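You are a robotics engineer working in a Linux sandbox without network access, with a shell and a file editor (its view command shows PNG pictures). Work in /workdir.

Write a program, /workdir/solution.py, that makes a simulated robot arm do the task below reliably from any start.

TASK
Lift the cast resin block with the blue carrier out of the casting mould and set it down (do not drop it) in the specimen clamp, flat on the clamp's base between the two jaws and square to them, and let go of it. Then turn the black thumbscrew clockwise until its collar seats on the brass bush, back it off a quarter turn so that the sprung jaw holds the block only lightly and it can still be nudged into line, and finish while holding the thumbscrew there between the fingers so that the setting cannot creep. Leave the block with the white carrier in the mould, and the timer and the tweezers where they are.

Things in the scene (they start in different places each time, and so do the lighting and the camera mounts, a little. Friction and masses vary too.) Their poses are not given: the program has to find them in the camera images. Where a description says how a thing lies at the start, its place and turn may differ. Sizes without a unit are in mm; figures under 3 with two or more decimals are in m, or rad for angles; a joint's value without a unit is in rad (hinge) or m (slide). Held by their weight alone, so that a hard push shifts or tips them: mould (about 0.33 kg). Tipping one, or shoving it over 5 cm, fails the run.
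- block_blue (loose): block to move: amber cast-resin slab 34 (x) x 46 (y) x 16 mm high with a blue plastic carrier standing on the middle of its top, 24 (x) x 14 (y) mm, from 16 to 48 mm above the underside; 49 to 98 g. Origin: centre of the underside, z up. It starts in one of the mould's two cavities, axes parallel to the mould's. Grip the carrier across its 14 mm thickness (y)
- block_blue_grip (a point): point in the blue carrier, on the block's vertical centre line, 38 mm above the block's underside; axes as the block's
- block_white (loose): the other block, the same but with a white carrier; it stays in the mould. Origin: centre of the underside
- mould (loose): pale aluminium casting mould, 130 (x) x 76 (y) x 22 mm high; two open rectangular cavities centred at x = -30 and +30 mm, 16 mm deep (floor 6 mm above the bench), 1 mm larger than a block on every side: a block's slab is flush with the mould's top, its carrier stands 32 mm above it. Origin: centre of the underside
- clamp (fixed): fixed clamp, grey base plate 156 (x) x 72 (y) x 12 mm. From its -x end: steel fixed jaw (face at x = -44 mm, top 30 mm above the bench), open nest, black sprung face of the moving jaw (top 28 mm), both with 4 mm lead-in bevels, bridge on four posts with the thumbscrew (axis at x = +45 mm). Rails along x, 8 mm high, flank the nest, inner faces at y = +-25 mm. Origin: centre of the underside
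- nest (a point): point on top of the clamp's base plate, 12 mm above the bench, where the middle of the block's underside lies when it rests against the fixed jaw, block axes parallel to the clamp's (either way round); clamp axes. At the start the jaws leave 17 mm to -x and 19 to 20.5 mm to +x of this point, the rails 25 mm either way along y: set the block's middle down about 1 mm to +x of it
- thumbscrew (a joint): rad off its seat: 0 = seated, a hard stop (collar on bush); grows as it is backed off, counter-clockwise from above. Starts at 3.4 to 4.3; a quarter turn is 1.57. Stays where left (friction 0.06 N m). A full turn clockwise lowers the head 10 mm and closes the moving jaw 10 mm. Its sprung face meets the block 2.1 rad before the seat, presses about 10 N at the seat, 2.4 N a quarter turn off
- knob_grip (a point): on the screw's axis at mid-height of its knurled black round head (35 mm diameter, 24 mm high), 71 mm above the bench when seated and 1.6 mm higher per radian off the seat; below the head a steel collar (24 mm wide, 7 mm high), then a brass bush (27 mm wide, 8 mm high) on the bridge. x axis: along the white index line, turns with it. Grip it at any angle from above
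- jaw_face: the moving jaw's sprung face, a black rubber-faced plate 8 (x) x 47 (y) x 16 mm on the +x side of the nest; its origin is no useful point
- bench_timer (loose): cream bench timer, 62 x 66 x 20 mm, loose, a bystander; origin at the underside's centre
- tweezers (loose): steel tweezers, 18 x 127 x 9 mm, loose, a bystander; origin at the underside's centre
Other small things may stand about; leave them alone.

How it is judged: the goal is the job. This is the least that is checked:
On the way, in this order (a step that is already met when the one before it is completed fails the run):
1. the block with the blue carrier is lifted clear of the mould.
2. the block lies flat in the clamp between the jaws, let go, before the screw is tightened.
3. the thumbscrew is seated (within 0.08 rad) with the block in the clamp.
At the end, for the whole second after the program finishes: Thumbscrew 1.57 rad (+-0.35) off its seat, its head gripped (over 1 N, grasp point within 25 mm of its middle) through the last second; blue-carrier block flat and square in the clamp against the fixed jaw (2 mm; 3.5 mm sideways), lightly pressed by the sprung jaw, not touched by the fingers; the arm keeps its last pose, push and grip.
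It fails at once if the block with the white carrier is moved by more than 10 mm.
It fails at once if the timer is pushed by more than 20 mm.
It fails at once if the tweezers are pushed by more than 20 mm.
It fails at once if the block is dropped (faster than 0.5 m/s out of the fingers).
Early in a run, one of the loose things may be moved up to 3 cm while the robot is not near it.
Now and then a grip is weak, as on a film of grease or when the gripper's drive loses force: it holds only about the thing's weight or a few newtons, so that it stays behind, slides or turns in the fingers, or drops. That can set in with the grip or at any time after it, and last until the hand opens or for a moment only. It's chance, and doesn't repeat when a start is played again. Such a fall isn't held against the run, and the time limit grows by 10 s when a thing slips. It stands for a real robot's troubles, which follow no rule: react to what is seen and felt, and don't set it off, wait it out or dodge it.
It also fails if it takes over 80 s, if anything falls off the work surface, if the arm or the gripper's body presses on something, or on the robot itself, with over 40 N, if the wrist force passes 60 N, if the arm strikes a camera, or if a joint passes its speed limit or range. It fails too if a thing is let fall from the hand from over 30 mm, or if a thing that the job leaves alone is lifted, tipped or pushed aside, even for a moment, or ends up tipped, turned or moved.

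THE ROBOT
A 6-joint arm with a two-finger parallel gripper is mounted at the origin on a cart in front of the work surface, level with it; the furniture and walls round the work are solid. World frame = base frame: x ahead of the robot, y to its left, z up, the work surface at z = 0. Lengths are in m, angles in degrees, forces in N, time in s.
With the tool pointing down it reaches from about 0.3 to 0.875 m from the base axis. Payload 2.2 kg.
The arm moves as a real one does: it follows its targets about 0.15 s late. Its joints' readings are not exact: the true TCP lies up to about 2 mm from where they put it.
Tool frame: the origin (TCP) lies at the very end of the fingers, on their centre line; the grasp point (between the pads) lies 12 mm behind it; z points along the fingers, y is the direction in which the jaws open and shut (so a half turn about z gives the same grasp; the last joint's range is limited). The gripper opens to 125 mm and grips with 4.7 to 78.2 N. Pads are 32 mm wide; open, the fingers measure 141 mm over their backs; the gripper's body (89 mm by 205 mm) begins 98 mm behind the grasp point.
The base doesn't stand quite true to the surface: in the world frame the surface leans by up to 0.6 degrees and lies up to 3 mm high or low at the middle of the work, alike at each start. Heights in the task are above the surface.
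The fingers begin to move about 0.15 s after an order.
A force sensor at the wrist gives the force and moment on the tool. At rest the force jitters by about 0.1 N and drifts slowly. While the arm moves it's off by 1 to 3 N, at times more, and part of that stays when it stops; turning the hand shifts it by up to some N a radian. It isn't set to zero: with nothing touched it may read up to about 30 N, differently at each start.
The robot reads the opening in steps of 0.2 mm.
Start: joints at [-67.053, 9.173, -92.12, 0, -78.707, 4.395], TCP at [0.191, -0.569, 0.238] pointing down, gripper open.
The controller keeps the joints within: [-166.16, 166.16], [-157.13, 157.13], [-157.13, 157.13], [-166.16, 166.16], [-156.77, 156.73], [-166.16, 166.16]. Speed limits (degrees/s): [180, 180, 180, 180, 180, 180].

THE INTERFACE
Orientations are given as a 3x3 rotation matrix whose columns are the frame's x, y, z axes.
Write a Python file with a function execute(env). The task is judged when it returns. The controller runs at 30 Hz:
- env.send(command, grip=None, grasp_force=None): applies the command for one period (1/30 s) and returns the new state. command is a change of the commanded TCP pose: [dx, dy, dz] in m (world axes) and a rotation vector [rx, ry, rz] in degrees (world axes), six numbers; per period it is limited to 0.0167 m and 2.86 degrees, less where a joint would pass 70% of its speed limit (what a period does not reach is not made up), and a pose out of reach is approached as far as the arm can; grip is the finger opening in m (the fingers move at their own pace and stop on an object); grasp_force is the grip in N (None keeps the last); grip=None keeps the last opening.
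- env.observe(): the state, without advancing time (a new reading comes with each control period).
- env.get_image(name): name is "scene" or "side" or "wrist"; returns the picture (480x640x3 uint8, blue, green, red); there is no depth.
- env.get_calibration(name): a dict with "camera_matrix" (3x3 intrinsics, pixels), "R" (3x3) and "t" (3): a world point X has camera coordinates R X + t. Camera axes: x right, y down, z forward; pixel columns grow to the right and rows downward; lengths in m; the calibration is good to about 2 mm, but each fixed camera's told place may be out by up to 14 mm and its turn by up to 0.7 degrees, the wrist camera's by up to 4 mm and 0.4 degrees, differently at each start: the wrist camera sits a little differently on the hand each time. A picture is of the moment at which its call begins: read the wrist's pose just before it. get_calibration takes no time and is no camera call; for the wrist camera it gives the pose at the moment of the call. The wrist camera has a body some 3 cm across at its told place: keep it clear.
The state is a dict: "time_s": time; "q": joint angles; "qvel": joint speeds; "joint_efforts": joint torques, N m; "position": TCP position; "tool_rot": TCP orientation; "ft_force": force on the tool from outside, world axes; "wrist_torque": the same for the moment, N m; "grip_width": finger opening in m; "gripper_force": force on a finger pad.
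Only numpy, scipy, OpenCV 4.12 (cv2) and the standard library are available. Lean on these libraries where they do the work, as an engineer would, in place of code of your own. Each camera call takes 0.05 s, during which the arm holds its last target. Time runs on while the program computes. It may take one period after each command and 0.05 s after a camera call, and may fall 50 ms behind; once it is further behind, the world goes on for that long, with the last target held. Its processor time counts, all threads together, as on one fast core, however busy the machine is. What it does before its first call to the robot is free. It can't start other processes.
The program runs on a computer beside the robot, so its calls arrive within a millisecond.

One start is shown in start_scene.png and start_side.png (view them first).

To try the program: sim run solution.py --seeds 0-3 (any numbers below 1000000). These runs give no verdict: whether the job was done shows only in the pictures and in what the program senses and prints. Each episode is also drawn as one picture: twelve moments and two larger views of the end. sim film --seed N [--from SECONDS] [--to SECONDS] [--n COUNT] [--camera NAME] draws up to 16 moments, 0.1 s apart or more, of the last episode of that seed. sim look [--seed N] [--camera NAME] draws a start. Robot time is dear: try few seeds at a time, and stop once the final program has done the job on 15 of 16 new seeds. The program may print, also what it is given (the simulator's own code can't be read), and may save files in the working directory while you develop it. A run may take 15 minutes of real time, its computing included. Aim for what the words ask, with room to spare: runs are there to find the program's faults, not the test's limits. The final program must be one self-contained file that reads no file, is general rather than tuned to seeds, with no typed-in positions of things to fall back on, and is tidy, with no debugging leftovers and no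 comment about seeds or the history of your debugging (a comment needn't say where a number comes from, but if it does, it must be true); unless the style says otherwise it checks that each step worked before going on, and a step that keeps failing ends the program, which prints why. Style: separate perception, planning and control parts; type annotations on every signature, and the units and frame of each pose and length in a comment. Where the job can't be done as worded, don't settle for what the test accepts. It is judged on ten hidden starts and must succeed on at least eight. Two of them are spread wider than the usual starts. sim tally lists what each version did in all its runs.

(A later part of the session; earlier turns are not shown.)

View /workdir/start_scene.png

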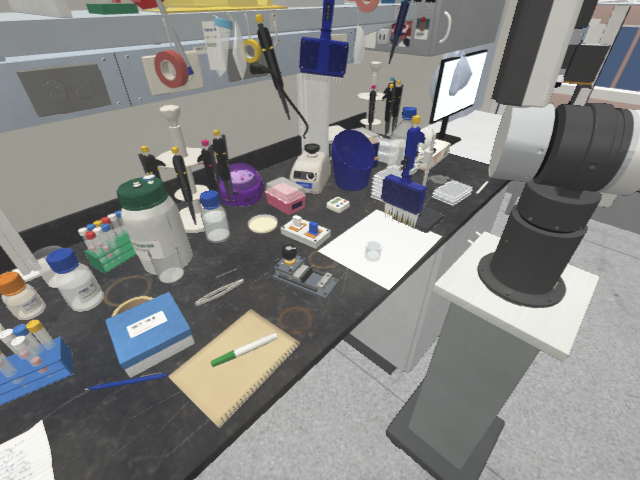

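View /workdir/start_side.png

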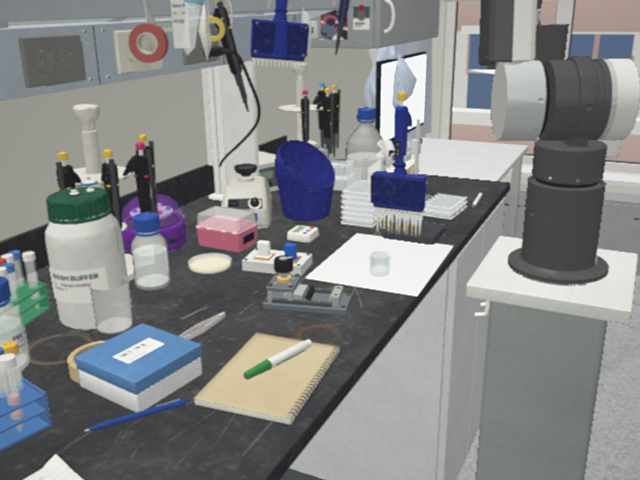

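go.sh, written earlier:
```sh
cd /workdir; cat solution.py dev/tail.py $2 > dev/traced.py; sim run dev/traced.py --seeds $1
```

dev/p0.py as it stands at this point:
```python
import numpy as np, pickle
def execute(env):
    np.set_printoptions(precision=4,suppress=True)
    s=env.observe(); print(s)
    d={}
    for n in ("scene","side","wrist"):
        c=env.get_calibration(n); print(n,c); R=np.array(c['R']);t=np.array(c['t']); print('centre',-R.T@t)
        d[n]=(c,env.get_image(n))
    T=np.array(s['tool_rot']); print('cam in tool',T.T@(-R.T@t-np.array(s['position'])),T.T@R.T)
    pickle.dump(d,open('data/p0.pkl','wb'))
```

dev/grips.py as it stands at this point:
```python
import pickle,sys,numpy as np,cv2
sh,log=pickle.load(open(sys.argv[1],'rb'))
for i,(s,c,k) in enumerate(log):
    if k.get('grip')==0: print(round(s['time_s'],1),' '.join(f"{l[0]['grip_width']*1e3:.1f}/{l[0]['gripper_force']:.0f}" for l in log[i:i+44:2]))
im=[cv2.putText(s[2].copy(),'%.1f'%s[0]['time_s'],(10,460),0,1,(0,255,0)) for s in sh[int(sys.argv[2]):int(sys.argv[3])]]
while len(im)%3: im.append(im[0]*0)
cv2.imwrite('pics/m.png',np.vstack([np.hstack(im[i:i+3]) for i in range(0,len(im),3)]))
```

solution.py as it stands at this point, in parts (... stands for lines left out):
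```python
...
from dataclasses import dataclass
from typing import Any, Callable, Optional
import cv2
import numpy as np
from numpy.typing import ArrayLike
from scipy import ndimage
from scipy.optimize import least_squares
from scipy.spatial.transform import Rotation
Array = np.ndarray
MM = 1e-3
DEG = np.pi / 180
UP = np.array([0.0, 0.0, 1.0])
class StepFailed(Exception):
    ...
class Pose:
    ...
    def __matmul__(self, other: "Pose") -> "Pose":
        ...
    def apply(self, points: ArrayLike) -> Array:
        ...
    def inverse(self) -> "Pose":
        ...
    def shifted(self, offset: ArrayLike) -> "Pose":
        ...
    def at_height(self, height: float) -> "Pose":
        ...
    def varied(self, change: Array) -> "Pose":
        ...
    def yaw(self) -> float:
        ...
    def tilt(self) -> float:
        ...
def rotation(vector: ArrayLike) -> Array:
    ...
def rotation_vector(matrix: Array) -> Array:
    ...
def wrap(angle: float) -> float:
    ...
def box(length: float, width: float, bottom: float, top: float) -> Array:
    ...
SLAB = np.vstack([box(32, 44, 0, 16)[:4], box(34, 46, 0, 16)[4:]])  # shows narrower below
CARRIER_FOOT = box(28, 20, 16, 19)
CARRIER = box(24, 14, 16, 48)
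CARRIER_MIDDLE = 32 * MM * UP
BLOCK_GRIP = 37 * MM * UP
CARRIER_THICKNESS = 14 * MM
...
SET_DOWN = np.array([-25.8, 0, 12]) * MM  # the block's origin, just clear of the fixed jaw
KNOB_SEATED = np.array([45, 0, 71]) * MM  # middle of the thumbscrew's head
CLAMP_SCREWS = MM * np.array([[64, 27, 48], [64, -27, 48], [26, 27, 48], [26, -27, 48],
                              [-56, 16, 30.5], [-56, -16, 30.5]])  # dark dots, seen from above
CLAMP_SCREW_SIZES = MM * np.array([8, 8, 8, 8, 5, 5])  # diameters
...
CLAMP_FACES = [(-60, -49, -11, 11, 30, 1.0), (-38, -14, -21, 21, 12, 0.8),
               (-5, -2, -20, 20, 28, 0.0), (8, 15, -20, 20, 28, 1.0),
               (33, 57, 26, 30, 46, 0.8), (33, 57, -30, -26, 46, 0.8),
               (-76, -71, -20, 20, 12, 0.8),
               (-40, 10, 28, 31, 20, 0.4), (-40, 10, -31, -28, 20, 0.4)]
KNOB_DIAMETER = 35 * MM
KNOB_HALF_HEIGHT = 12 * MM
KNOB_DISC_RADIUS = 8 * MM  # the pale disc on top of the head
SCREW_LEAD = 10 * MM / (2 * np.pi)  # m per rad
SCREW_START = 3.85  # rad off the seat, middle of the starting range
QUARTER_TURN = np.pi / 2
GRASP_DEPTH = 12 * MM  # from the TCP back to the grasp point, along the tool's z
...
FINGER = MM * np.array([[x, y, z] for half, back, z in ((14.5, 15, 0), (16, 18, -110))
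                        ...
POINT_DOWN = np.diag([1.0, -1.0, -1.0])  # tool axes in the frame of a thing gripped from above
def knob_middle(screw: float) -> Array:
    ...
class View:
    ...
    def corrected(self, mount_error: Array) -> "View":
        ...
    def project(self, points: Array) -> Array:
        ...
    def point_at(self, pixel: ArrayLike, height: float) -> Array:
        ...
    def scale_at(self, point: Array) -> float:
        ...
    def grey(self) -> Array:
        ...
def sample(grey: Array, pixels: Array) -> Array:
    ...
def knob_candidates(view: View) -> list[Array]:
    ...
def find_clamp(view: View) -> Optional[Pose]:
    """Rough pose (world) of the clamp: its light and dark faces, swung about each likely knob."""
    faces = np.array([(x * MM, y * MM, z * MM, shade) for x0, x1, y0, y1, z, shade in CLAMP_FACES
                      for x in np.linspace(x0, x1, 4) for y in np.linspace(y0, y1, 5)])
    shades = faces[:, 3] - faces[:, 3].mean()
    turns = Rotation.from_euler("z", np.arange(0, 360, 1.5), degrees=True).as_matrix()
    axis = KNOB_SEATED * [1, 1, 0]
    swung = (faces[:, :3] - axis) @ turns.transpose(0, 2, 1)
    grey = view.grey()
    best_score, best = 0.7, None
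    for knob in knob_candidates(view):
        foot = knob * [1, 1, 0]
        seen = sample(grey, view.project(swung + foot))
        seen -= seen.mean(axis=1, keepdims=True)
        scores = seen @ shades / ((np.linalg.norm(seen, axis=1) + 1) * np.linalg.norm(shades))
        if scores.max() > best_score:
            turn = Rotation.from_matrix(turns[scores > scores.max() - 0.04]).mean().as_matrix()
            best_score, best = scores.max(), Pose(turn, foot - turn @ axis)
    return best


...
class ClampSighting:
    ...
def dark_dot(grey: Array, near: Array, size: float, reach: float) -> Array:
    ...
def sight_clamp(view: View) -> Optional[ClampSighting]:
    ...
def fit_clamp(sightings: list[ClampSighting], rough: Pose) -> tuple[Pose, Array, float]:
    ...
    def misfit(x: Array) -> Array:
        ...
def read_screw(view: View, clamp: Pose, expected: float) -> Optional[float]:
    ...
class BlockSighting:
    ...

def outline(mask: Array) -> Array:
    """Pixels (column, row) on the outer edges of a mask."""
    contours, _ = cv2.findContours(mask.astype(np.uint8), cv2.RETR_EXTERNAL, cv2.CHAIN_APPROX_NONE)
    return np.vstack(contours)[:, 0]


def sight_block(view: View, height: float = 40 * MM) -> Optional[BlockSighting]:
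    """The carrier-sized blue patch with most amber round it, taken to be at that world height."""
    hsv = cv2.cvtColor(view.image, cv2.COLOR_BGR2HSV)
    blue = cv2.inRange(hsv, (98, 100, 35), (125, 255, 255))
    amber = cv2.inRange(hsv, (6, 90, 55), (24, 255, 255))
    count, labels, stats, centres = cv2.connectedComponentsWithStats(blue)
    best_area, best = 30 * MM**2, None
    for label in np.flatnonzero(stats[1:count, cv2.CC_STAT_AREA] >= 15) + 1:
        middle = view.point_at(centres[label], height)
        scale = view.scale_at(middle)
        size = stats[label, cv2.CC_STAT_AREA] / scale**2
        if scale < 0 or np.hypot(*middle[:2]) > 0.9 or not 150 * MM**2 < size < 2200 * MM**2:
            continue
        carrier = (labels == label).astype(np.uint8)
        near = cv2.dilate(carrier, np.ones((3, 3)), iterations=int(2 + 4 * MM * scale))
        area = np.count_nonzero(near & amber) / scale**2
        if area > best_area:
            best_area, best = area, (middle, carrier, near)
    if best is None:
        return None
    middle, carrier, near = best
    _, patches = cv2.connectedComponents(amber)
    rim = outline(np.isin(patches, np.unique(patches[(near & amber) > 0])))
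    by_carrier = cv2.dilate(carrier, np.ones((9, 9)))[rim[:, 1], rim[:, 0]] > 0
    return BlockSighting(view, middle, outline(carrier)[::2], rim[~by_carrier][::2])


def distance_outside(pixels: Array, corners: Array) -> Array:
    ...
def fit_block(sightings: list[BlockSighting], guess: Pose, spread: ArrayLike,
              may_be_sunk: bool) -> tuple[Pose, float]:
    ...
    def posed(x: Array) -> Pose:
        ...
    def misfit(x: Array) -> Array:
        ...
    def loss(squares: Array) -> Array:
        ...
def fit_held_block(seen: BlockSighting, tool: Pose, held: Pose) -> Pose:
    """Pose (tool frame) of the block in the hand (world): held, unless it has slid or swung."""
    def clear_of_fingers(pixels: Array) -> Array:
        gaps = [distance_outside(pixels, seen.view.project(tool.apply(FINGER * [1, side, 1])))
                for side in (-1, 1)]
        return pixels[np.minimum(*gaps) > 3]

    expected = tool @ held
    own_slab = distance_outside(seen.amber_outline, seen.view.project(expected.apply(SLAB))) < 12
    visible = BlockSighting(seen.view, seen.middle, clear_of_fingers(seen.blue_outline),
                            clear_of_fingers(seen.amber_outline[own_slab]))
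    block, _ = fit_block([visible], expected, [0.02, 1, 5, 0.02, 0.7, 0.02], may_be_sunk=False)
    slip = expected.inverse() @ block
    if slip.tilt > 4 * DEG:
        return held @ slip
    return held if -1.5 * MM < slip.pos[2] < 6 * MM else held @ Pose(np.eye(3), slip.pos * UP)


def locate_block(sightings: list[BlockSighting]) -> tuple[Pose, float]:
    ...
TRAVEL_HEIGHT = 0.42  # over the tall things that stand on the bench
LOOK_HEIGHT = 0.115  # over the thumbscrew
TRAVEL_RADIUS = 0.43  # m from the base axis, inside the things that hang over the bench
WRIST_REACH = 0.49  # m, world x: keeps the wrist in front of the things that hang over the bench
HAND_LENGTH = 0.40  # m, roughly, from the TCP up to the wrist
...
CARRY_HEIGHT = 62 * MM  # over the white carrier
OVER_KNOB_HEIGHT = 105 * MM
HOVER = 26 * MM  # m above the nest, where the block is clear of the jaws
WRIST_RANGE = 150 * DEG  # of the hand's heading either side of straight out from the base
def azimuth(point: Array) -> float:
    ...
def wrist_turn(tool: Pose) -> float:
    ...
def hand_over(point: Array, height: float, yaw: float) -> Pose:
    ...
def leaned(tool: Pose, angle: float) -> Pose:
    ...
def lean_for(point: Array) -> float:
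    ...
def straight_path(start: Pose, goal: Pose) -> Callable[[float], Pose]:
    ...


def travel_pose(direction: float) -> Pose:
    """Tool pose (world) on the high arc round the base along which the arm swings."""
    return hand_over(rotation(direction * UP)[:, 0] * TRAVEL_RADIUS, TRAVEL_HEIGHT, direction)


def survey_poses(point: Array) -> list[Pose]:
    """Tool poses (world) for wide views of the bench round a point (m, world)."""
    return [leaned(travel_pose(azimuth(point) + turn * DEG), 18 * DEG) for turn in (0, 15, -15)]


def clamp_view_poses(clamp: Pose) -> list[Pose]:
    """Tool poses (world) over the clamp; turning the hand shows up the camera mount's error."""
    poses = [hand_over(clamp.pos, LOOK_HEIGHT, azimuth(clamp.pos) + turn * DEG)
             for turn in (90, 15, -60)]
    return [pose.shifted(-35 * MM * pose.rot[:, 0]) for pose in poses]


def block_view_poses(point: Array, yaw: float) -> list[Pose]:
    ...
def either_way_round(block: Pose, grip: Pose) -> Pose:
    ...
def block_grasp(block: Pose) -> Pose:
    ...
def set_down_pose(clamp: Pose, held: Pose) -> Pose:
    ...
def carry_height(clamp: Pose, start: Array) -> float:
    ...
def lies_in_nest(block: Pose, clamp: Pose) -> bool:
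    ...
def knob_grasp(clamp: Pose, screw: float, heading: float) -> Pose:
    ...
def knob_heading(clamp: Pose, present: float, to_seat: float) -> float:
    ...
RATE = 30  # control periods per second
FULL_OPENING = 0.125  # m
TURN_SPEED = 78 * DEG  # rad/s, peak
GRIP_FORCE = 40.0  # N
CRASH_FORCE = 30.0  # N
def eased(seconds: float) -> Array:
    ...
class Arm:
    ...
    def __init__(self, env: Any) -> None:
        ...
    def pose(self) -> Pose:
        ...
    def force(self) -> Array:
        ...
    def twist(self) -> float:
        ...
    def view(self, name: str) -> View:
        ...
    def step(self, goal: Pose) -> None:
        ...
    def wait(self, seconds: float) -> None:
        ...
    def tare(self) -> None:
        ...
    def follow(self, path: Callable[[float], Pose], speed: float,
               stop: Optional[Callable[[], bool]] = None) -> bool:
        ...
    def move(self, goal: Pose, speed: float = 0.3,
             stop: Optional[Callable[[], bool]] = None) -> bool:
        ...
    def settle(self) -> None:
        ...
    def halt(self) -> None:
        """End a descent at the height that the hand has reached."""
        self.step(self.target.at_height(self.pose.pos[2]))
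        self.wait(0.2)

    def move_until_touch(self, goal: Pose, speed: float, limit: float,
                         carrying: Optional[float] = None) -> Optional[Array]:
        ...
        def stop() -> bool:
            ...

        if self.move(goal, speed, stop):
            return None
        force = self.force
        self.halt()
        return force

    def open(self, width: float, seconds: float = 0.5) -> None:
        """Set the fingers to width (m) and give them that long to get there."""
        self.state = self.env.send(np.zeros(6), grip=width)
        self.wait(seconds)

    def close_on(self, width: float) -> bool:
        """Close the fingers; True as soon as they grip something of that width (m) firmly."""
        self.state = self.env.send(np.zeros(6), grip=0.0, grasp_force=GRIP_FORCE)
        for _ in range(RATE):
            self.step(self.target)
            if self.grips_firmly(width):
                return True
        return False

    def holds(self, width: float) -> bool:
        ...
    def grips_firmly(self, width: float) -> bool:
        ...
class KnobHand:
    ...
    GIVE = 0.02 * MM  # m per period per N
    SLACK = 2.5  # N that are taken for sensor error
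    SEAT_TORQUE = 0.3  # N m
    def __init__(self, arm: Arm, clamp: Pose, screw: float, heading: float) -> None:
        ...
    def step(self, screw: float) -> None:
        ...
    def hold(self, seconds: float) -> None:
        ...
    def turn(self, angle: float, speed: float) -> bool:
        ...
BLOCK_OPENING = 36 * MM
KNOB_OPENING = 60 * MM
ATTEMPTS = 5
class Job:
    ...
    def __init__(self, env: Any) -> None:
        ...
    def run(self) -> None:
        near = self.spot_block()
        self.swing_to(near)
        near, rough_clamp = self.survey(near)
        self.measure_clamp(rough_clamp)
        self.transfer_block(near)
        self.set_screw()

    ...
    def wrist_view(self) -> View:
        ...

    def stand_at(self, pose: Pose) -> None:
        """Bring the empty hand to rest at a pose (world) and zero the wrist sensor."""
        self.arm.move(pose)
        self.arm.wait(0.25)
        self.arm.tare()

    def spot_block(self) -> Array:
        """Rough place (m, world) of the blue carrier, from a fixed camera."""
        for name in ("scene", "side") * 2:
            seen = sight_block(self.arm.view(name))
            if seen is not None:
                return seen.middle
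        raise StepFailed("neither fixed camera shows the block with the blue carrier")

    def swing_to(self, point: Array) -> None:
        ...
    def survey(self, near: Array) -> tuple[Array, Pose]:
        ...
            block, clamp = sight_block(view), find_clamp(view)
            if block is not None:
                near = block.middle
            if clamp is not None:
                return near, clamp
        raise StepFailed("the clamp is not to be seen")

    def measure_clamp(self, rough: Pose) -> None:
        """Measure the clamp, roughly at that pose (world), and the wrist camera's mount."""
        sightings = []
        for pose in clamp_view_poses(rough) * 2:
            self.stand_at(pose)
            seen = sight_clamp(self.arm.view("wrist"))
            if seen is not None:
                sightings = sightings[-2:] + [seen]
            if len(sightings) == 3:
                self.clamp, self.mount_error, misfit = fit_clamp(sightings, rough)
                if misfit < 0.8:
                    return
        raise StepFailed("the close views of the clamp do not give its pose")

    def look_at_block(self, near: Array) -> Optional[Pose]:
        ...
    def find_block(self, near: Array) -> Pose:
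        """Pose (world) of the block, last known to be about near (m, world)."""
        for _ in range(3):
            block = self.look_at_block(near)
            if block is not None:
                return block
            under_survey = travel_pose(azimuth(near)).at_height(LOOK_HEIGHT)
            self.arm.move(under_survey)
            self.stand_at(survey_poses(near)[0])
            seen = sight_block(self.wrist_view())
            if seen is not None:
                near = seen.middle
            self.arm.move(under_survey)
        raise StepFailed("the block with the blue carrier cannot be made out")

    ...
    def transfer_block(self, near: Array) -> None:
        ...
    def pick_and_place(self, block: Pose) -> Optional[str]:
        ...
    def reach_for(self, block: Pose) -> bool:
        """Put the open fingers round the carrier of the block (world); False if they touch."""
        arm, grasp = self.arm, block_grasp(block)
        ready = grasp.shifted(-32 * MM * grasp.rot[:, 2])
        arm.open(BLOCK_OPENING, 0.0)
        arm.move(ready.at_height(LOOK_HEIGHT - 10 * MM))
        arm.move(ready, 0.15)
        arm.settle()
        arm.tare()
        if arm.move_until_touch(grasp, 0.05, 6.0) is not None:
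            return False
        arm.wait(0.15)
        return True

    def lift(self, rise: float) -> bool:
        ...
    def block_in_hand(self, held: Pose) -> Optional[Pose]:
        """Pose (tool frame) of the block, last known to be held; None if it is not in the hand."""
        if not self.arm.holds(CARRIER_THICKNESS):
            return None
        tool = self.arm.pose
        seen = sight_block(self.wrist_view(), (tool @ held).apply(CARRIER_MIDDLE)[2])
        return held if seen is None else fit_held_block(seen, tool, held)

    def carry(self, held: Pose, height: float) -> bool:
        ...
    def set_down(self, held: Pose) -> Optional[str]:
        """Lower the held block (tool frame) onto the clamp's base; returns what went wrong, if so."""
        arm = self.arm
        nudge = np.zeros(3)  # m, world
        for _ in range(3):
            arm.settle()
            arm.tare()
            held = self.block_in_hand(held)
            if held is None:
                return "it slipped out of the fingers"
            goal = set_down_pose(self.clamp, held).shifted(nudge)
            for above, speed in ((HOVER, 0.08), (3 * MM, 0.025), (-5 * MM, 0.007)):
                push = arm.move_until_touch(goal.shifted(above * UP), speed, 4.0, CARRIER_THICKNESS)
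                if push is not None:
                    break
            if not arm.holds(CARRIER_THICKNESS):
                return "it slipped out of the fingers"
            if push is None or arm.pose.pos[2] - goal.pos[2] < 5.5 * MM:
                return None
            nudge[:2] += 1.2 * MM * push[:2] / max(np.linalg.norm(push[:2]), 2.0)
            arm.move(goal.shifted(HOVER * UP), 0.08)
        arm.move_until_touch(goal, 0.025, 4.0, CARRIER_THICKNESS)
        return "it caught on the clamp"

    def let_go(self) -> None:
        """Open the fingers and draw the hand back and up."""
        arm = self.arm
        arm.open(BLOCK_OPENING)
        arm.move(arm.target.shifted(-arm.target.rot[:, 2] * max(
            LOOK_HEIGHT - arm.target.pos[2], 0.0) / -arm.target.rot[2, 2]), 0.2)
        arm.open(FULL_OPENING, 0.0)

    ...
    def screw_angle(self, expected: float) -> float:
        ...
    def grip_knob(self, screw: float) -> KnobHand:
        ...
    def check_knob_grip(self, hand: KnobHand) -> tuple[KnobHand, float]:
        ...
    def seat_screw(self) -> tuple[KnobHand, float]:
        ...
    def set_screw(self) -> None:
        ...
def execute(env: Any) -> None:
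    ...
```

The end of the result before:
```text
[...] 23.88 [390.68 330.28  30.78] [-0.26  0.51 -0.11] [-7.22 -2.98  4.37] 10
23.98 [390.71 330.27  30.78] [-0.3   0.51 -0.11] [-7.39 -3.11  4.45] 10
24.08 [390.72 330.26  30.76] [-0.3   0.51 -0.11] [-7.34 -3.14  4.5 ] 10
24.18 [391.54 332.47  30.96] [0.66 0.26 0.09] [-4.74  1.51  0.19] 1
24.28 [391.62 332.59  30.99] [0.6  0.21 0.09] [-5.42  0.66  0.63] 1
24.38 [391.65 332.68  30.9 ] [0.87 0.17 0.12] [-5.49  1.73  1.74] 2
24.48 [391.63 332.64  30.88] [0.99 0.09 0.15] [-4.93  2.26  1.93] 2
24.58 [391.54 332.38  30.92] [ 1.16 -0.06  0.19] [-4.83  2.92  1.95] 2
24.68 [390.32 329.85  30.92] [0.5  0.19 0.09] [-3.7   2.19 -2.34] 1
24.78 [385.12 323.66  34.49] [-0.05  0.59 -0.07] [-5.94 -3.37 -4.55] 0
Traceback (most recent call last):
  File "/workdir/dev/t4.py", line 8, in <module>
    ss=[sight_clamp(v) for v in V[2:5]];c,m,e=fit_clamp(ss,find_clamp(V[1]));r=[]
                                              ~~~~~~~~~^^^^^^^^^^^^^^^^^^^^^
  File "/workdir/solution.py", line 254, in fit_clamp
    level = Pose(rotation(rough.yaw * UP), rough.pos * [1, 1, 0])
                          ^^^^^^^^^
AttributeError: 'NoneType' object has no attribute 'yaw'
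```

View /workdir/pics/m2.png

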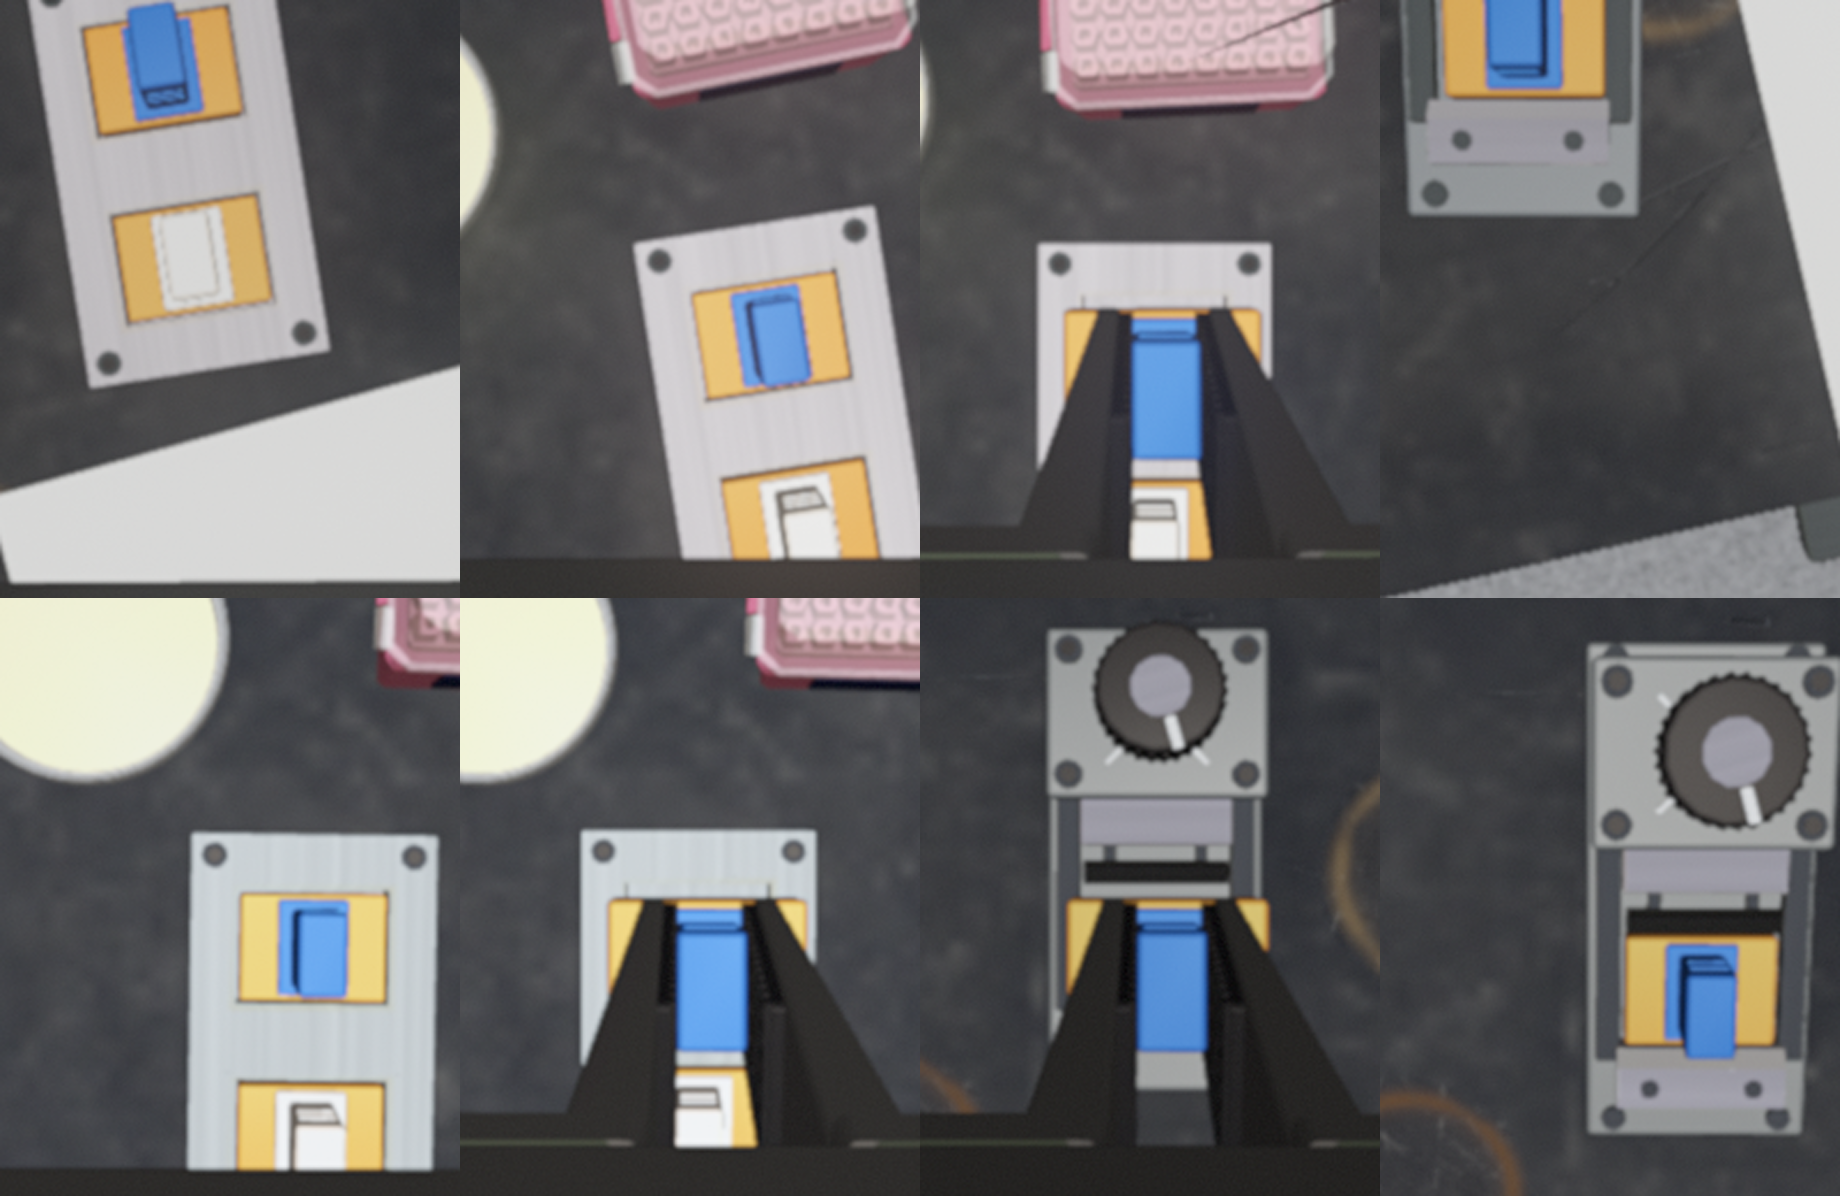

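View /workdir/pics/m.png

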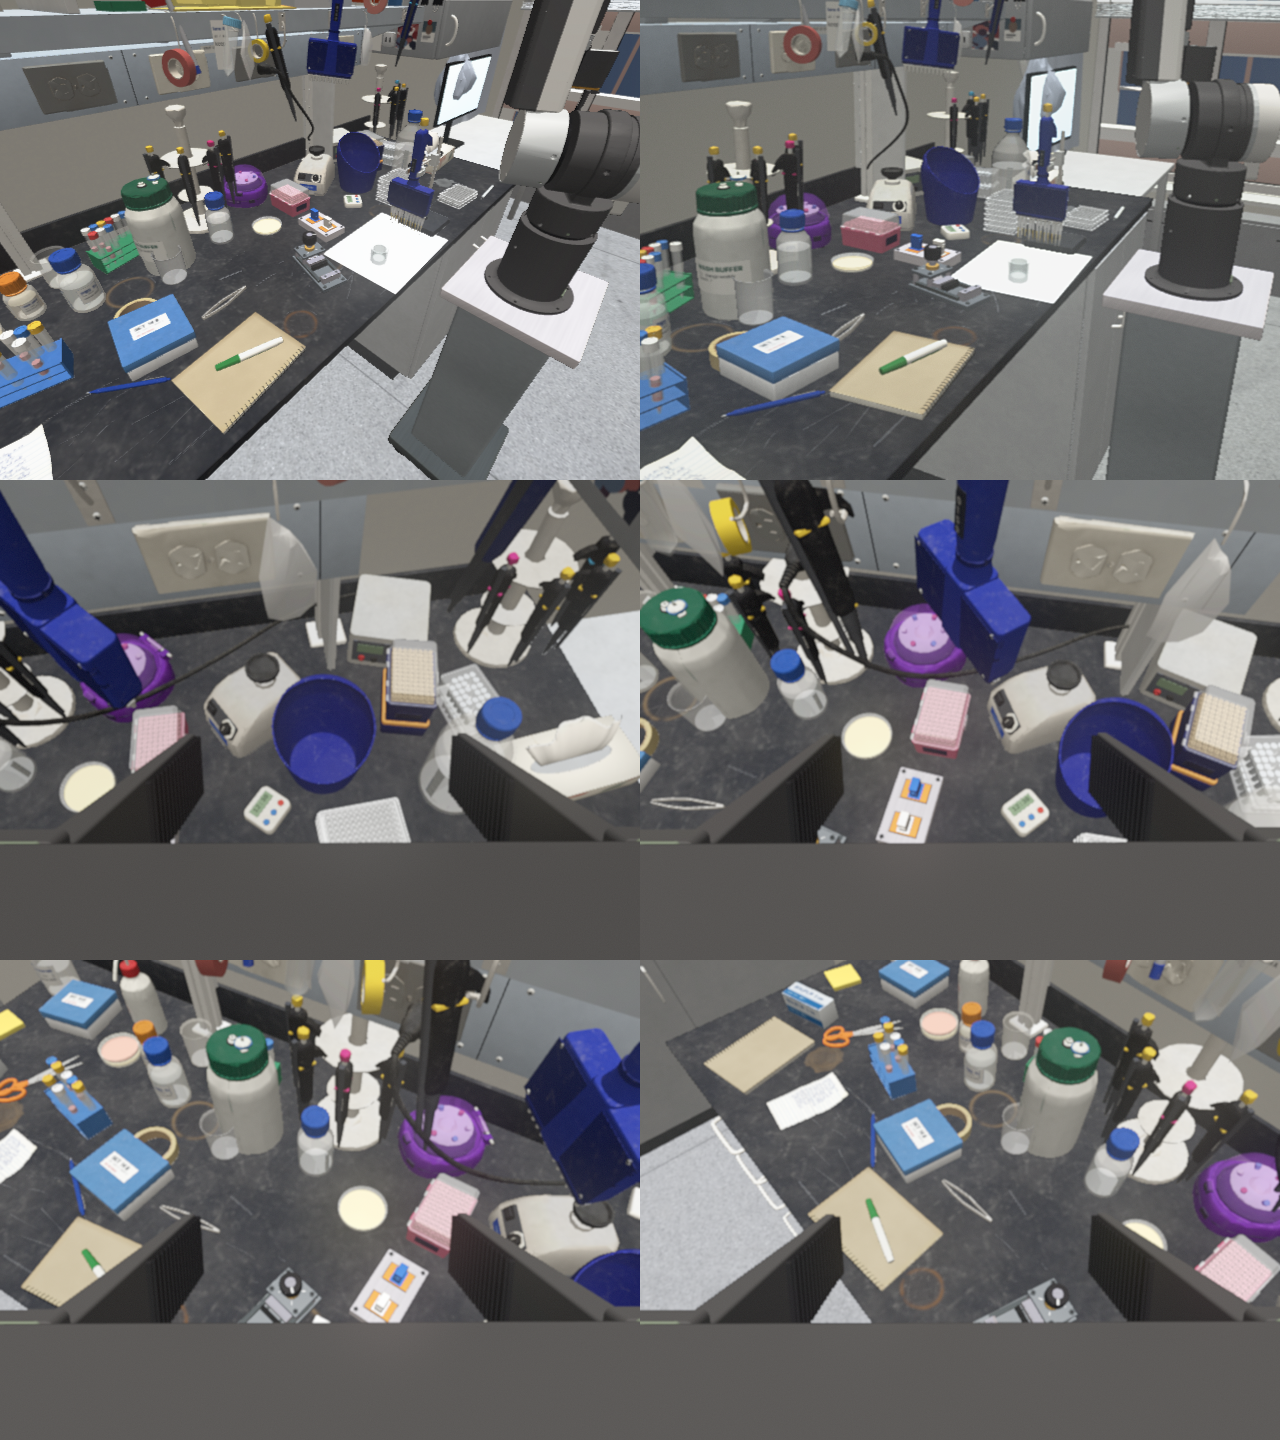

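```bash
cd /workdir; python3 - <<'E'
import pickle,glob,cv2,numpy as np
from solution import *
mk=lambda c,im:View(im,c['camera_matrix'],Pose(c['R'],c['t']).inverse())
for f in sorted(glob.glob('data/r*.pkl')):
    sh,_=pickle.load(open(f,'rb'));B=[];A=[];G=[]
    for s,c,im in sh[1:]:
        b=sight_block(mk(c,im))
        if b is None or len(b.amber_outline)<10: continue
        h=cv2.cvtColor(im,cv2.COLOR_BGR2HSV);m=np.zeros(im.shape[:2],'u1');cv2.fillPoly(m,[cv2.convexHull(b.amber_outline)],1);cv2.fillPoly(m,[cv2.convexHull(b.blue_outline.copy())],2)
        ring=(cv2.dilate(m,np.ones((41,41)))>0)&(cv2.dilate(m,np.ones((9,9)))==0)
        if s['grip_width']>.1: B.append(np.median(h[m==2],0));A.append(np.median(h[m==1],0));G.append(np.percentile(h[ring][:,1],85))
    print(f,'blue',np.min(B,0),np.max(B,0),'amber',np.min(A,0),np.max(A,0),'surround S',max(G))
E
```

```text
Traceback (most recent call last):
  File "<stdin>", line 9, in <module>
cv2.error: OpenCV(4.12.0) /io/opencv/modules/imgproc/src/convhull.cpp:143: error: (-215:Assertion failed) total >= 0 && (depth == CV_32F || depth == CV_32S) in function 'convexHull'
```

```bash
cd /workdir; cat > dev/col.py <<'E'
import sys;sys.path.insert(0,'.')
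import pickle,glob,cv2,numpy as np
from solution import *
mk=lambda c,im:View(im,c['camera_matrix'],Pose(c['R'],c['t']).inverse())
for f in sorted(glob.glob('data/r*.pkl')):
    sh,_=pickle.load(open(f,'rb'));B=[];A=[];G=[]
    for s,c,im in sh[1:]:
        b=sight_block(mk(c,im))
        if b is None or len(b.amber_outline)<10: continue
        H=lambda p:[cv2.convexHull(np.ascontiguousarray(p))]
        h=cv2.cvtColor(im,cv2.COLOR_BGR2HSV);m=np.zeros(im.shape[:2],'u1');cv2.fillPoly(m,H(b.amber_outline),1);cv2.fillPoly(m,H(b.blue_outline),2)
        ring=(cv2.dilate(m,np.ones((41,41)))>0)&(cv2.dilate(m,np.ones((9,9)))==0)
        if s['grip_width']>.1: B.append(np.median(h[m==2],0));A.append(np.median(h[m==1],0));G.append(np.percentile(h[ring][:,1],75))
    print(f,'blue',np.min(B,0),np.max(B,0),'amber',np.min(A,0),np.max(A,0),'surround S',max(G))
E
python3 dev/col.py
```

```text
data/r03186.pkl blue [107. 127. 128.] [109. 176. 220.] amber [ 16. 140. 191.] [ 18. 161. 234.] surround S 22.0
data/r04200.pkl blue [106. 143. 151.] [108. 182. 239.] amber [ 19. 113. 207.] [ 23. 154. 255.] surround S 24.0
data/r12815.pkl blue [106. 135. 120.] [111. 162. 225.] amber [ 17. 124. 204.] [ 19. 164. 233.] surround S 15.0
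data/r53595.pkl blue [107. 157. 174.] [109. 186. 218.] amber [ 18. 129. 203.] [ 19.  152.  242.5] surround S 21.0
data/r93077.pkl blue [108. 165. 159.] [109. 192. 201.] amber [ 17. 153. 184.] [ 18. 173. 217.] surround S 26.0
data/r97535.pkl blue [106. 140. 158.] [108. 181. 204.] amber [ 18. 125. 197.] [ 19. 152. 227.] surround S 13.0
```

```bash
cd /workdir; python3 - <<'E'
s=open('solution.py').read()
def rep(a,b):
    global s
    assert s.count(a)==1,a
    s=s.replace(a,b)
def between(a,b,new):
    global s
    i=s.index(a);j=s.index(b,i);s=s[:i]+new+s[j:]
rep("(98, 100, 35)","(92, 90, 35)")
rep("(6, 90, 55), (24, 255, 255)","(6, 75, 55), (32, 255, 255)")
between("def sight_block(","    hsv =",'''def sight_block(view: View, height: float = 40 * MM,
                reach: float = 4 * MM) -> Optional[BlockSighting]:
    """The carrier-sized blue patch with most amber within reach (m) of it.

    height (m, world) is roughly that of the carrier's middle.
    """
''')
rep("2 + 4 * MM * scale","2 + reach * scale")
rep("(tool @ held).apply(CARRIER_MIDDLE)[2])","(tool @ held).apply(CARRIER_MIDDLE)[2], 14 * MM)")
rep('''    own_slab = distance_outside(seen.amber_outline, seen.view.project(expected.apply(SLAB))) < 12
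''','''    # The fingers hide the slab below the carrier in the picture: amber there is something else.
    own_slab = ((distance_outside(seen.amber_outline, seen.view.project(expected.apply(SLAB))) < 12)
                & (seen.amber_outline[:, 1] < seen.view.project(seen.middle)[1]))
''')
rep("for turn in (0, 15, -15)]","\n            for turn in (0, 20, -15, 40)]")
rep("18 * DEG) \n","18 * DEG)\n")
rep("(-5 * MM, 0.007)","(-3 * MM, 0.007)")
rep('''        """End a descent at the height that the hand has reached."""
        self.step(self.target.at_height(self.pose.pos[2]))
        self.wait(0.2)
''','''        """End a descent at the height that the hand has reached, and ease off any push."""
        self.step(self.target.at_height(self.pose.pos[2]))
        self.wait(0.15)
        for _ in range(10):
            if self.force[2] < 3.0:
                break
            self.step(self.target.shifted(0.1 * MM * UP))
''')
between("    def open(self","    def close_on(",'''    def start_opening(self, width: float) -> None:
        """Order the fingers to width (m)."""
        self.state = self.env.send(np.zeros(6), grip=width)

    def open(self, width: float) -> None:
        """Bring the fingers to width (m) or more."""
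        self.start_opening(width)
        for _ in range(3 * RATE):
            if self.state["grip_width"] > width - 3 * MM:
                return
            self.step(self.target.shifted(0.1 * MM * UP) if self.force[2] > 3.0 else self.target)
        raise StepFailed("the fingers do not open")

''')
rep("arm.open(BLOCK_OPENING, 0.0)","arm.start_opening(BLOCK_OPENING)")
rep("arm.open(FULL_OPENING, 0.0)","arm.start_opening(FULL_OPENING)")
between("        arm.move(arm.target.shifted(-arm.target.rot[:, 2] * max(","        arm.start_opening(FULL",'''        along_fingers = arm.target.rot[:, 2]
        rise = max(LOOK_HEIGHT - arm.target.pos[2], 0.0)
        arm.move(arm.target.shifted(rise * along_fingers / along_fingers[2]), 0.2)
''')
open('solution.py','w').write(s)
E
for s in $(seq 100 129); do sim look --seed $s; done | awk '{print $2}' > data/looks.txt
cat > dev/t7.py <<'E'
import sys,pickle,glob
src=open('solution.py').read().replace("        if area > best_area:","        SC.append((round(area*1e6),round(size*1e6),tuple(centres[label].round().astype(int).tolist())))\n        if area > best_area:")
SC=[];exec(src)
mk=lambda c,im:View(im,c['camera_matrix'],Pose(c['R'],c['t']).inverse())
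c=pickle.load(open('data/p0.pkl','rb'))['scene'][0];T=[]
for f in open('data/looks.txt').read().split():
    SC.clear();im=cv2.imread(f);r=sight_block(mk(c,im));print(r and r.middle.round(2),sorted(SC)[::-1][:3]);T.append(cv2.resize(im[180:330,190:390],None,fx=1.6,fy=1.6))
for f in glob.glob('data/r*.pkl'):
    _,c,im=pickle.load(open(f,'rb'))[0][0];SC.clear();sight_block(mk(c,im));print(f,sorted(SC)[::-1][:3])
cv2.imwrite('pics/m.png',np.vstack([np.hstack(T[i:i+6]) for i in range(0,30,6)]))
E
python3 dev/t7.py
```

View /workdir/pics/m.png

```text
[0.61 0.25 0.04] [(395, 860, (298, 218)), (0, 743, (298, 183))]
[0.51 0.28 0.04] [(407, 754, (316, 235)), (0, 763, (309, 189))]
[0.57 0.24 0.04] [(366, 826, (310, 221)), (0, 1079, (134, 385)), (0, 779, (313, 188))]
[0.56 0.21 0.04] [(343, 809, (319, 218)), (0, 719, (317, 189))]
[0.53 0.38 0.04] [(400, 772, (279, 247)), (0, 649, (307, 197)), (0, 213, (298, 216))]
[0.34 0.35 0.04] [(361, 815, (343, 275)), (0, 678, (309, 192))]
[0.53 0.35 0.04] [(425, 843, (288, 242)), (0, 757, (297, 188)), (0, 305, (289, 209))]
[0.43 0.36 0.04] [(399, 823, (313, 259)), (0, 689, (301, 191))]
[0.46 0.34 0.04] [(405, 850, (311, 252)), (0, 728, (308, 186))]
[0.5  0.37 0.04] [(399, 791, (291, 250)), (0, 663, (309, 195))]
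[0.41 0.33 0.04] [(390, 860, (328, 259)), (0, 767, (310, 186)), (0, 316, (301, 206))]
[0.47 0.37 0.04] [(387, 869, (297, 255)), (0, 599, (304, 193)), (0, 295, (296, 213))]
[0.48 0.37 0.04] [(436, 808, (298, 254)), (0, 1082, (132, 390)), (0, 705, (314, 192))]
[0.54 0.25 0.04] [(357, 746, (314, 226)), (0, 1113, (137, 381)), (0, 636, (316, 195))]
[0.52 0.34 0.04] [(480, 812, (294, 242)), (0, 778, (304, 186))]
[0.54 0.33 0.04] [(338, 757, (294, 238)), (0, 619, (316, 191))]
[0.49 0.35 0.04] [(440, 818, (301, 248)), (0, 741, (303, 186))]
[0.52 0.34 0.04] [(319, 695, (296, 242)), (0, 1059, (133, 382)), (0, 643, (319, 196))]
[0.56 0.28 0.04] [(377, 803, (303, 228)), (0, 648, (306, 195))]
[0.46 0.38 0.04] [(460, 703, (300, 258)), (0, 1085, (136, 379)), (0, 696, (319, 195))]
[0.48 0.26 0.04] [(383, 767, (327, 235)), (0, 681, (307, 197))]
[0.55 0.22 0.04] [(375, 843, (317, 221)), (0, 697, (311, 191)), (0, 300, (302, 211))]
[0.42 0.37 0.04] [(414, 774, (312, 264)), (0, 583, (304, 200))]
[0.49 0.32 0.04] [(370, 789, (310, 244)), (0, 1069, (133, 389)), (0, 677, (310, 194))]
[0.59 0.26 0.04] [(416, 891, (300, 222)), (0, 819, (303, 185))]
[0.53 0.3  0.04] [(445, 785, (306, 235)), (0, 687, (301, 187))]
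[0.52 0.36 0.04] [(359, 697, (289, 245)), (0, 516, (309, 199))]
[0.48 0.26 0.04] [(446, 758, (328, 236)), (0, 1129, (131, 394)), (0, 724, (315, 194))]
[0.49 0.22 0.04] [(372, 832, (333, 229)), (0, 697, (315, 193))]
[0.57 0.23 0.04] [(371, 811, (313, 220)), (0, 658, (308, 189)), (0, 296, (299, 209))]
data/r03186.pkl [(427, 836, (321, 260)), (31, 1119, (134, 383)), (0, 630, (317, 188))]
data/r97535.pkl [(464, 859, (305, 250)), (0, 1169, (122, 381)), (0, 799, (312, 187))]
data/r93077.pkl [(426, 812, (303, 251)), (0, 1186, (112, 389)), (0, 769, (304, 189))]
data/r12815.pkl [(396, 850, (314, 214)), (0, 1266, (130, 385)), (0, 671, (310, 187))]
data/r53595.pkl [(442, 884, (301, 255)), (0, 703, (309, 192))]
data/r04200.pkl [(402, 914, (312, 229)), (23, 1221, (133, 392)), (0, 653, (317, 198))]
```

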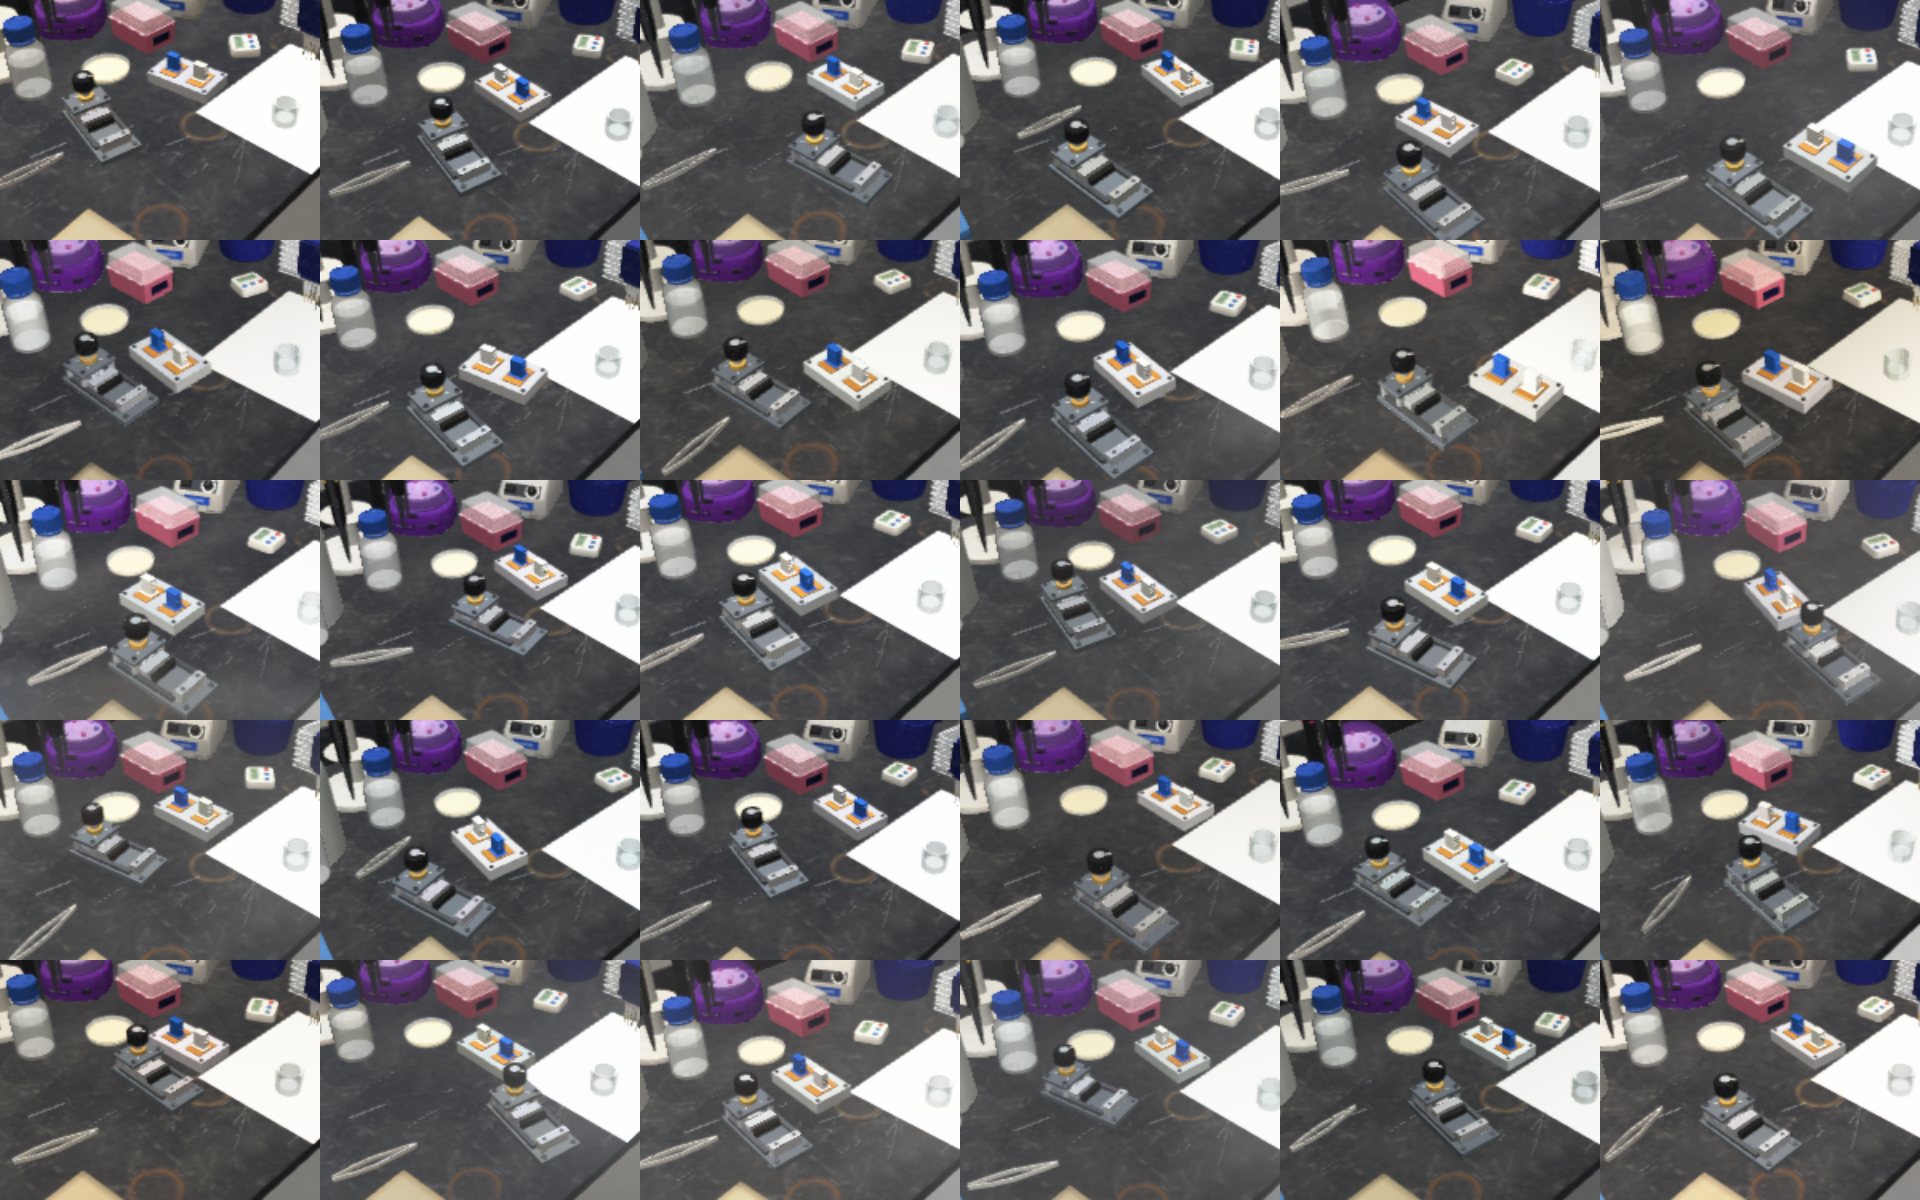

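```bash
cd /workdir; python3 - <<'E'
s=open('solution.py').read()
def rep(a,b):
    global s
    assert s.count(a)==1,a
    s=s.replace(a,b)
def between(a,b,new):
    global s
    i=s.index(a);j=s.index(b,i);s=s[:i]+new+s[j:]
rep('''        near = self.spot_block()
        self.swing_to(near)
        near, rough_clamp = self.survey(near)
''','''        near, rough_clamp = self.survey(self.spot_block())
''')
between("    def spot_block(","    def measure_clamp(",'''    def spot_block(self) -> Optional[Array]:
        """Rough place (m, world) of the blue carrier, if a fixed camera shows it."""
        for name in ("scene", "side"):
            seen = sight_block(self.arm.view(name))
            if seen is not None:
                return seen.middle
        return None

    def survey(self, near: Optional[Array]) -> tuple[Array, Pose]:
        """Swing high over the bench, towards near (m, world) if given, and look round.

        Returns the rough place of the carrier (m, world) and pose of the clamp (world).
        """
        start, end = azimuth(self.arm.target.pos), 0.0 if near is None else azimuth(near)
        self.arm.move(travel_pose(start), 0.35)
        self.arm.follow(lambda u: travel_pose(start + u * (end - start)), 0.45)
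        clamp = None
        for turn in (0, 20, -15, 40):  # degrees
            self.stand_at(survey_pose(end + turn * DEG))
            view = self.wrist_view()
            block, clamp = sight_block(view), clamp or find_clamp(view)
            if block is not None:
                near = block.middle
            if near is not None and clamp is not None:
                return near, clamp
        raise StepFailed(f"the {'clamp' if clamp is None else 'blue carrier'} is not to be seen")

''')
between("def survey_poses(","def clamp_view_poses(",'''def survey_pose(direction: float) -> Pose:
    """Tool pose (world) for a wide view of the bench in that direction from the base."""
    return leaned(travel_pose(direction), 18 * DEG)


''')
rep("survey_poses(near)[0]","survey_pose(azimuth(near))")
rep("best_area, best = 30 * MM**2","best_area, best = 60 * MM**2")
rep("best_score, best = 0.7, None","best_score, best = 0.78, None")
open('solution.py','w').write(s)
E
bash dev/go.sh 100,105,117,124 | grep -v -E "screw_angle|turn False|until_touch None"
```

```text
seed 100: ran (39.35 s, 0.05 s of it while the program computed)
  peaks (forces smoothed over 0.04 s; joint_speed as a share of its limit): {'wrist_N': 9.61, 'joint_speed': 0.47}
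  printed:
      9.4 fit_clamp [[538.4 410.7  -0.3] yaw -13.3 tilt 1.0] [ 1.6  0.2 -0.3  0.3 -0.1 -0. ] 0.186 
     11.9 locate_block [[558.6 216.3   6.1] yaw 9.2 tilt 0.4] 0.387 
     16.4 lift True 
     16.4 inhand [[-0.6 -0.6  4.6] yaw 0.0 tilt 0.9] 0.509
     18.4 inhand [[-0.5 -0.   4.4] yaw 0.0 tilt 0.8] 0.323
     21.6 move_until_touch [-0.8 -0.3  4.6] z 37.9 goal 34.6 F [0.8 1.1 3. ]
     24.7 locate_block [[512.  416.8  12.5] yaw 166.8 tilt 1.2] 0.376 
     24.7 lies_in_nest True [[-26.9  -0.1  13.2] yaw -179.9 tilt 1.6]
     35.5 turn True hand -0.00 shift [0.8 0.1 0.8] F [ 1.1 -4.   3.9] tw 0.41
    Done: holding the thumbscrew 1.55 rad off its seat.
    data/r00474.pkl q6 -107.0 130.0 grip 39.988768100738525
seed 105: ran (38.78 s, 0.15 s of it while the program computed)
  peaks (forces smoothed over 0.04 s; joint_speed as a share of its limit): {'wrist_N': 6.22, 'joint_speed': 0.48}
  printed:
      9.7 fit_clamp [[389.3 443.5  -0.4] yaw 2.8 tilt 0.2] [-2.1  2.2  0.   0.1 -0.   0. ] 0.421 
     12.2 locate_block [[344.7 302.5   7.6] yaw 4.9 tilt 1.6] 0.428 
     16.5 lift True 
     16.5 inhand [[-0.5 -0.7  1.2] yaw 0.0 tilt 0.7] 0.432
     18.2 inhand [[-0.4 -0.4  1.5] yaw 0.0 tilt 0.6] 0.265
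     21.3 move_until_touch [-0.4 -0.5  4.7] z 37.9 goal 33.3 F [-0.1 -0.3  2.1]
     24.4 locate_block [[364.  442.1  14.1] yaw 3.6 tilt 2.5] 0.566 
     24.4 lies_in_nest True [[-25.3  -0.2  14.6] yaw 0.8 tilt 2.4]
     35.0 turn True hand -0.02 shift [0.  0.2 0. ] F [ 1.9  2.3 -2. ] tw 0.54
    Done: holding the thumbscrew 1.57 rad off its seat.
    data/r23866.pkl q6 -101.0 131.0 grip 39.98624861240387
seed 117: ran (41.48 s)
  peaks (forces smoothed over 0.04 s; joint_speed as a share of its limit): {'wrist_N': 6.89, 'joint_speed': 0.55}
  printed:
     10.5 fit_clamp [[351.1 348.4  -2. ] yaw -4.3 tilt 0.3] [ 0.9  3.3 -1.4  0.  -0.1 -0. ] 0.295 
     12.9 locate_block [[554.4 298.8   3.6] yaw 168.8 tilt 1.2] 0.391 
     17.7 lift True 
     17.7 inhand [[0.4 0.1 0.8] yaw 0.0 tilt 0.7] 0.239
     19.9 inhand [[-0.1  0.2  2.9] yaw -0.0 tilt 0.1] 0.384
     23.6 move_until_touch [-0.7 -0.6  4.4] z 35.7 goal 33.1 F [-0.5 -0.4  6.1]
     26.7 locate_block [[325.1 349.7  10.4] yaw 175.7 tilt 1.0] 0.536 
     26.7 lies_in_nest True [[-26.   -0.6  12.5] yaw 180.0 tilt 1.1]
     37.6 turn True hand -0.01 shift [ 0.   0.4 -0.1] F [ 2.7 -0.8  0.1] tw 0.33
    Done: holding the thumbscrew 1.55 rad off its seat.
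    data/r94951.pkl q6 -113.0 131.0 grip 39.9983024597168
seed 124: ran (38.51 s, 0.11 s of it while the program computed)
  peaks (forces smoothed over 0.04 s; joint_speed as a share of its limit): {'wrist_N': 11.49, 'joint_speed': 0.47}
  printed:
      9.4 fit_clamp [[493.2 327.1  -0.9] yaw -0.1 tilt 0.9] [ 1.3  0.2 -0.9  0.1 -0.  -0. ] 0.168 
     11.7 locate_block [[556.1 222.6   5.2] yaw 3.9 tilt 0.8] 0.440 
     16.6 lift True 
     16.6 inhand [[-0.7 -0.7  2.2] yaw 0.0 tilt 1.1] 0.429
     18.3 inhand [[-0.5 -0.5  4.2] yaw 0.0 tilt 0.8] 0.577
     21.9 move_until_touch [-0.8 -0.8  4.3] z 37.3 goal 34.0 F [-0.2 -0.3  6. ]
     25.0 locate_block [[467.2 327.3  11.6] yaw 180.0 tilt 1.1] 0.516 
     25.0 lies_in_nest True [[-25.9   0.1  12.9] yaw -179.9 tilt 0.5]
     34.7 turn True hand -0.03 shift [0.7 0.4 0.3] F [ 1.6 -0.2  1.2] tw 0.06
    Done: holding the thumbscrew 1.55 rad off its seat.
    data/r55937.pkl q6 -89.0 132.0 grip 39.91878032684326
seed 100 drawn, picture: /workdir/pics/film_16_100.png
seed 105 drawn, picture: /workdir/pics/film_16_105.png
seed 117 drawn, picture: /workdir/pics/film_16_117.png
seed 124 drawn, picture: /workdir/pics/film_16_124.png
4 run
```

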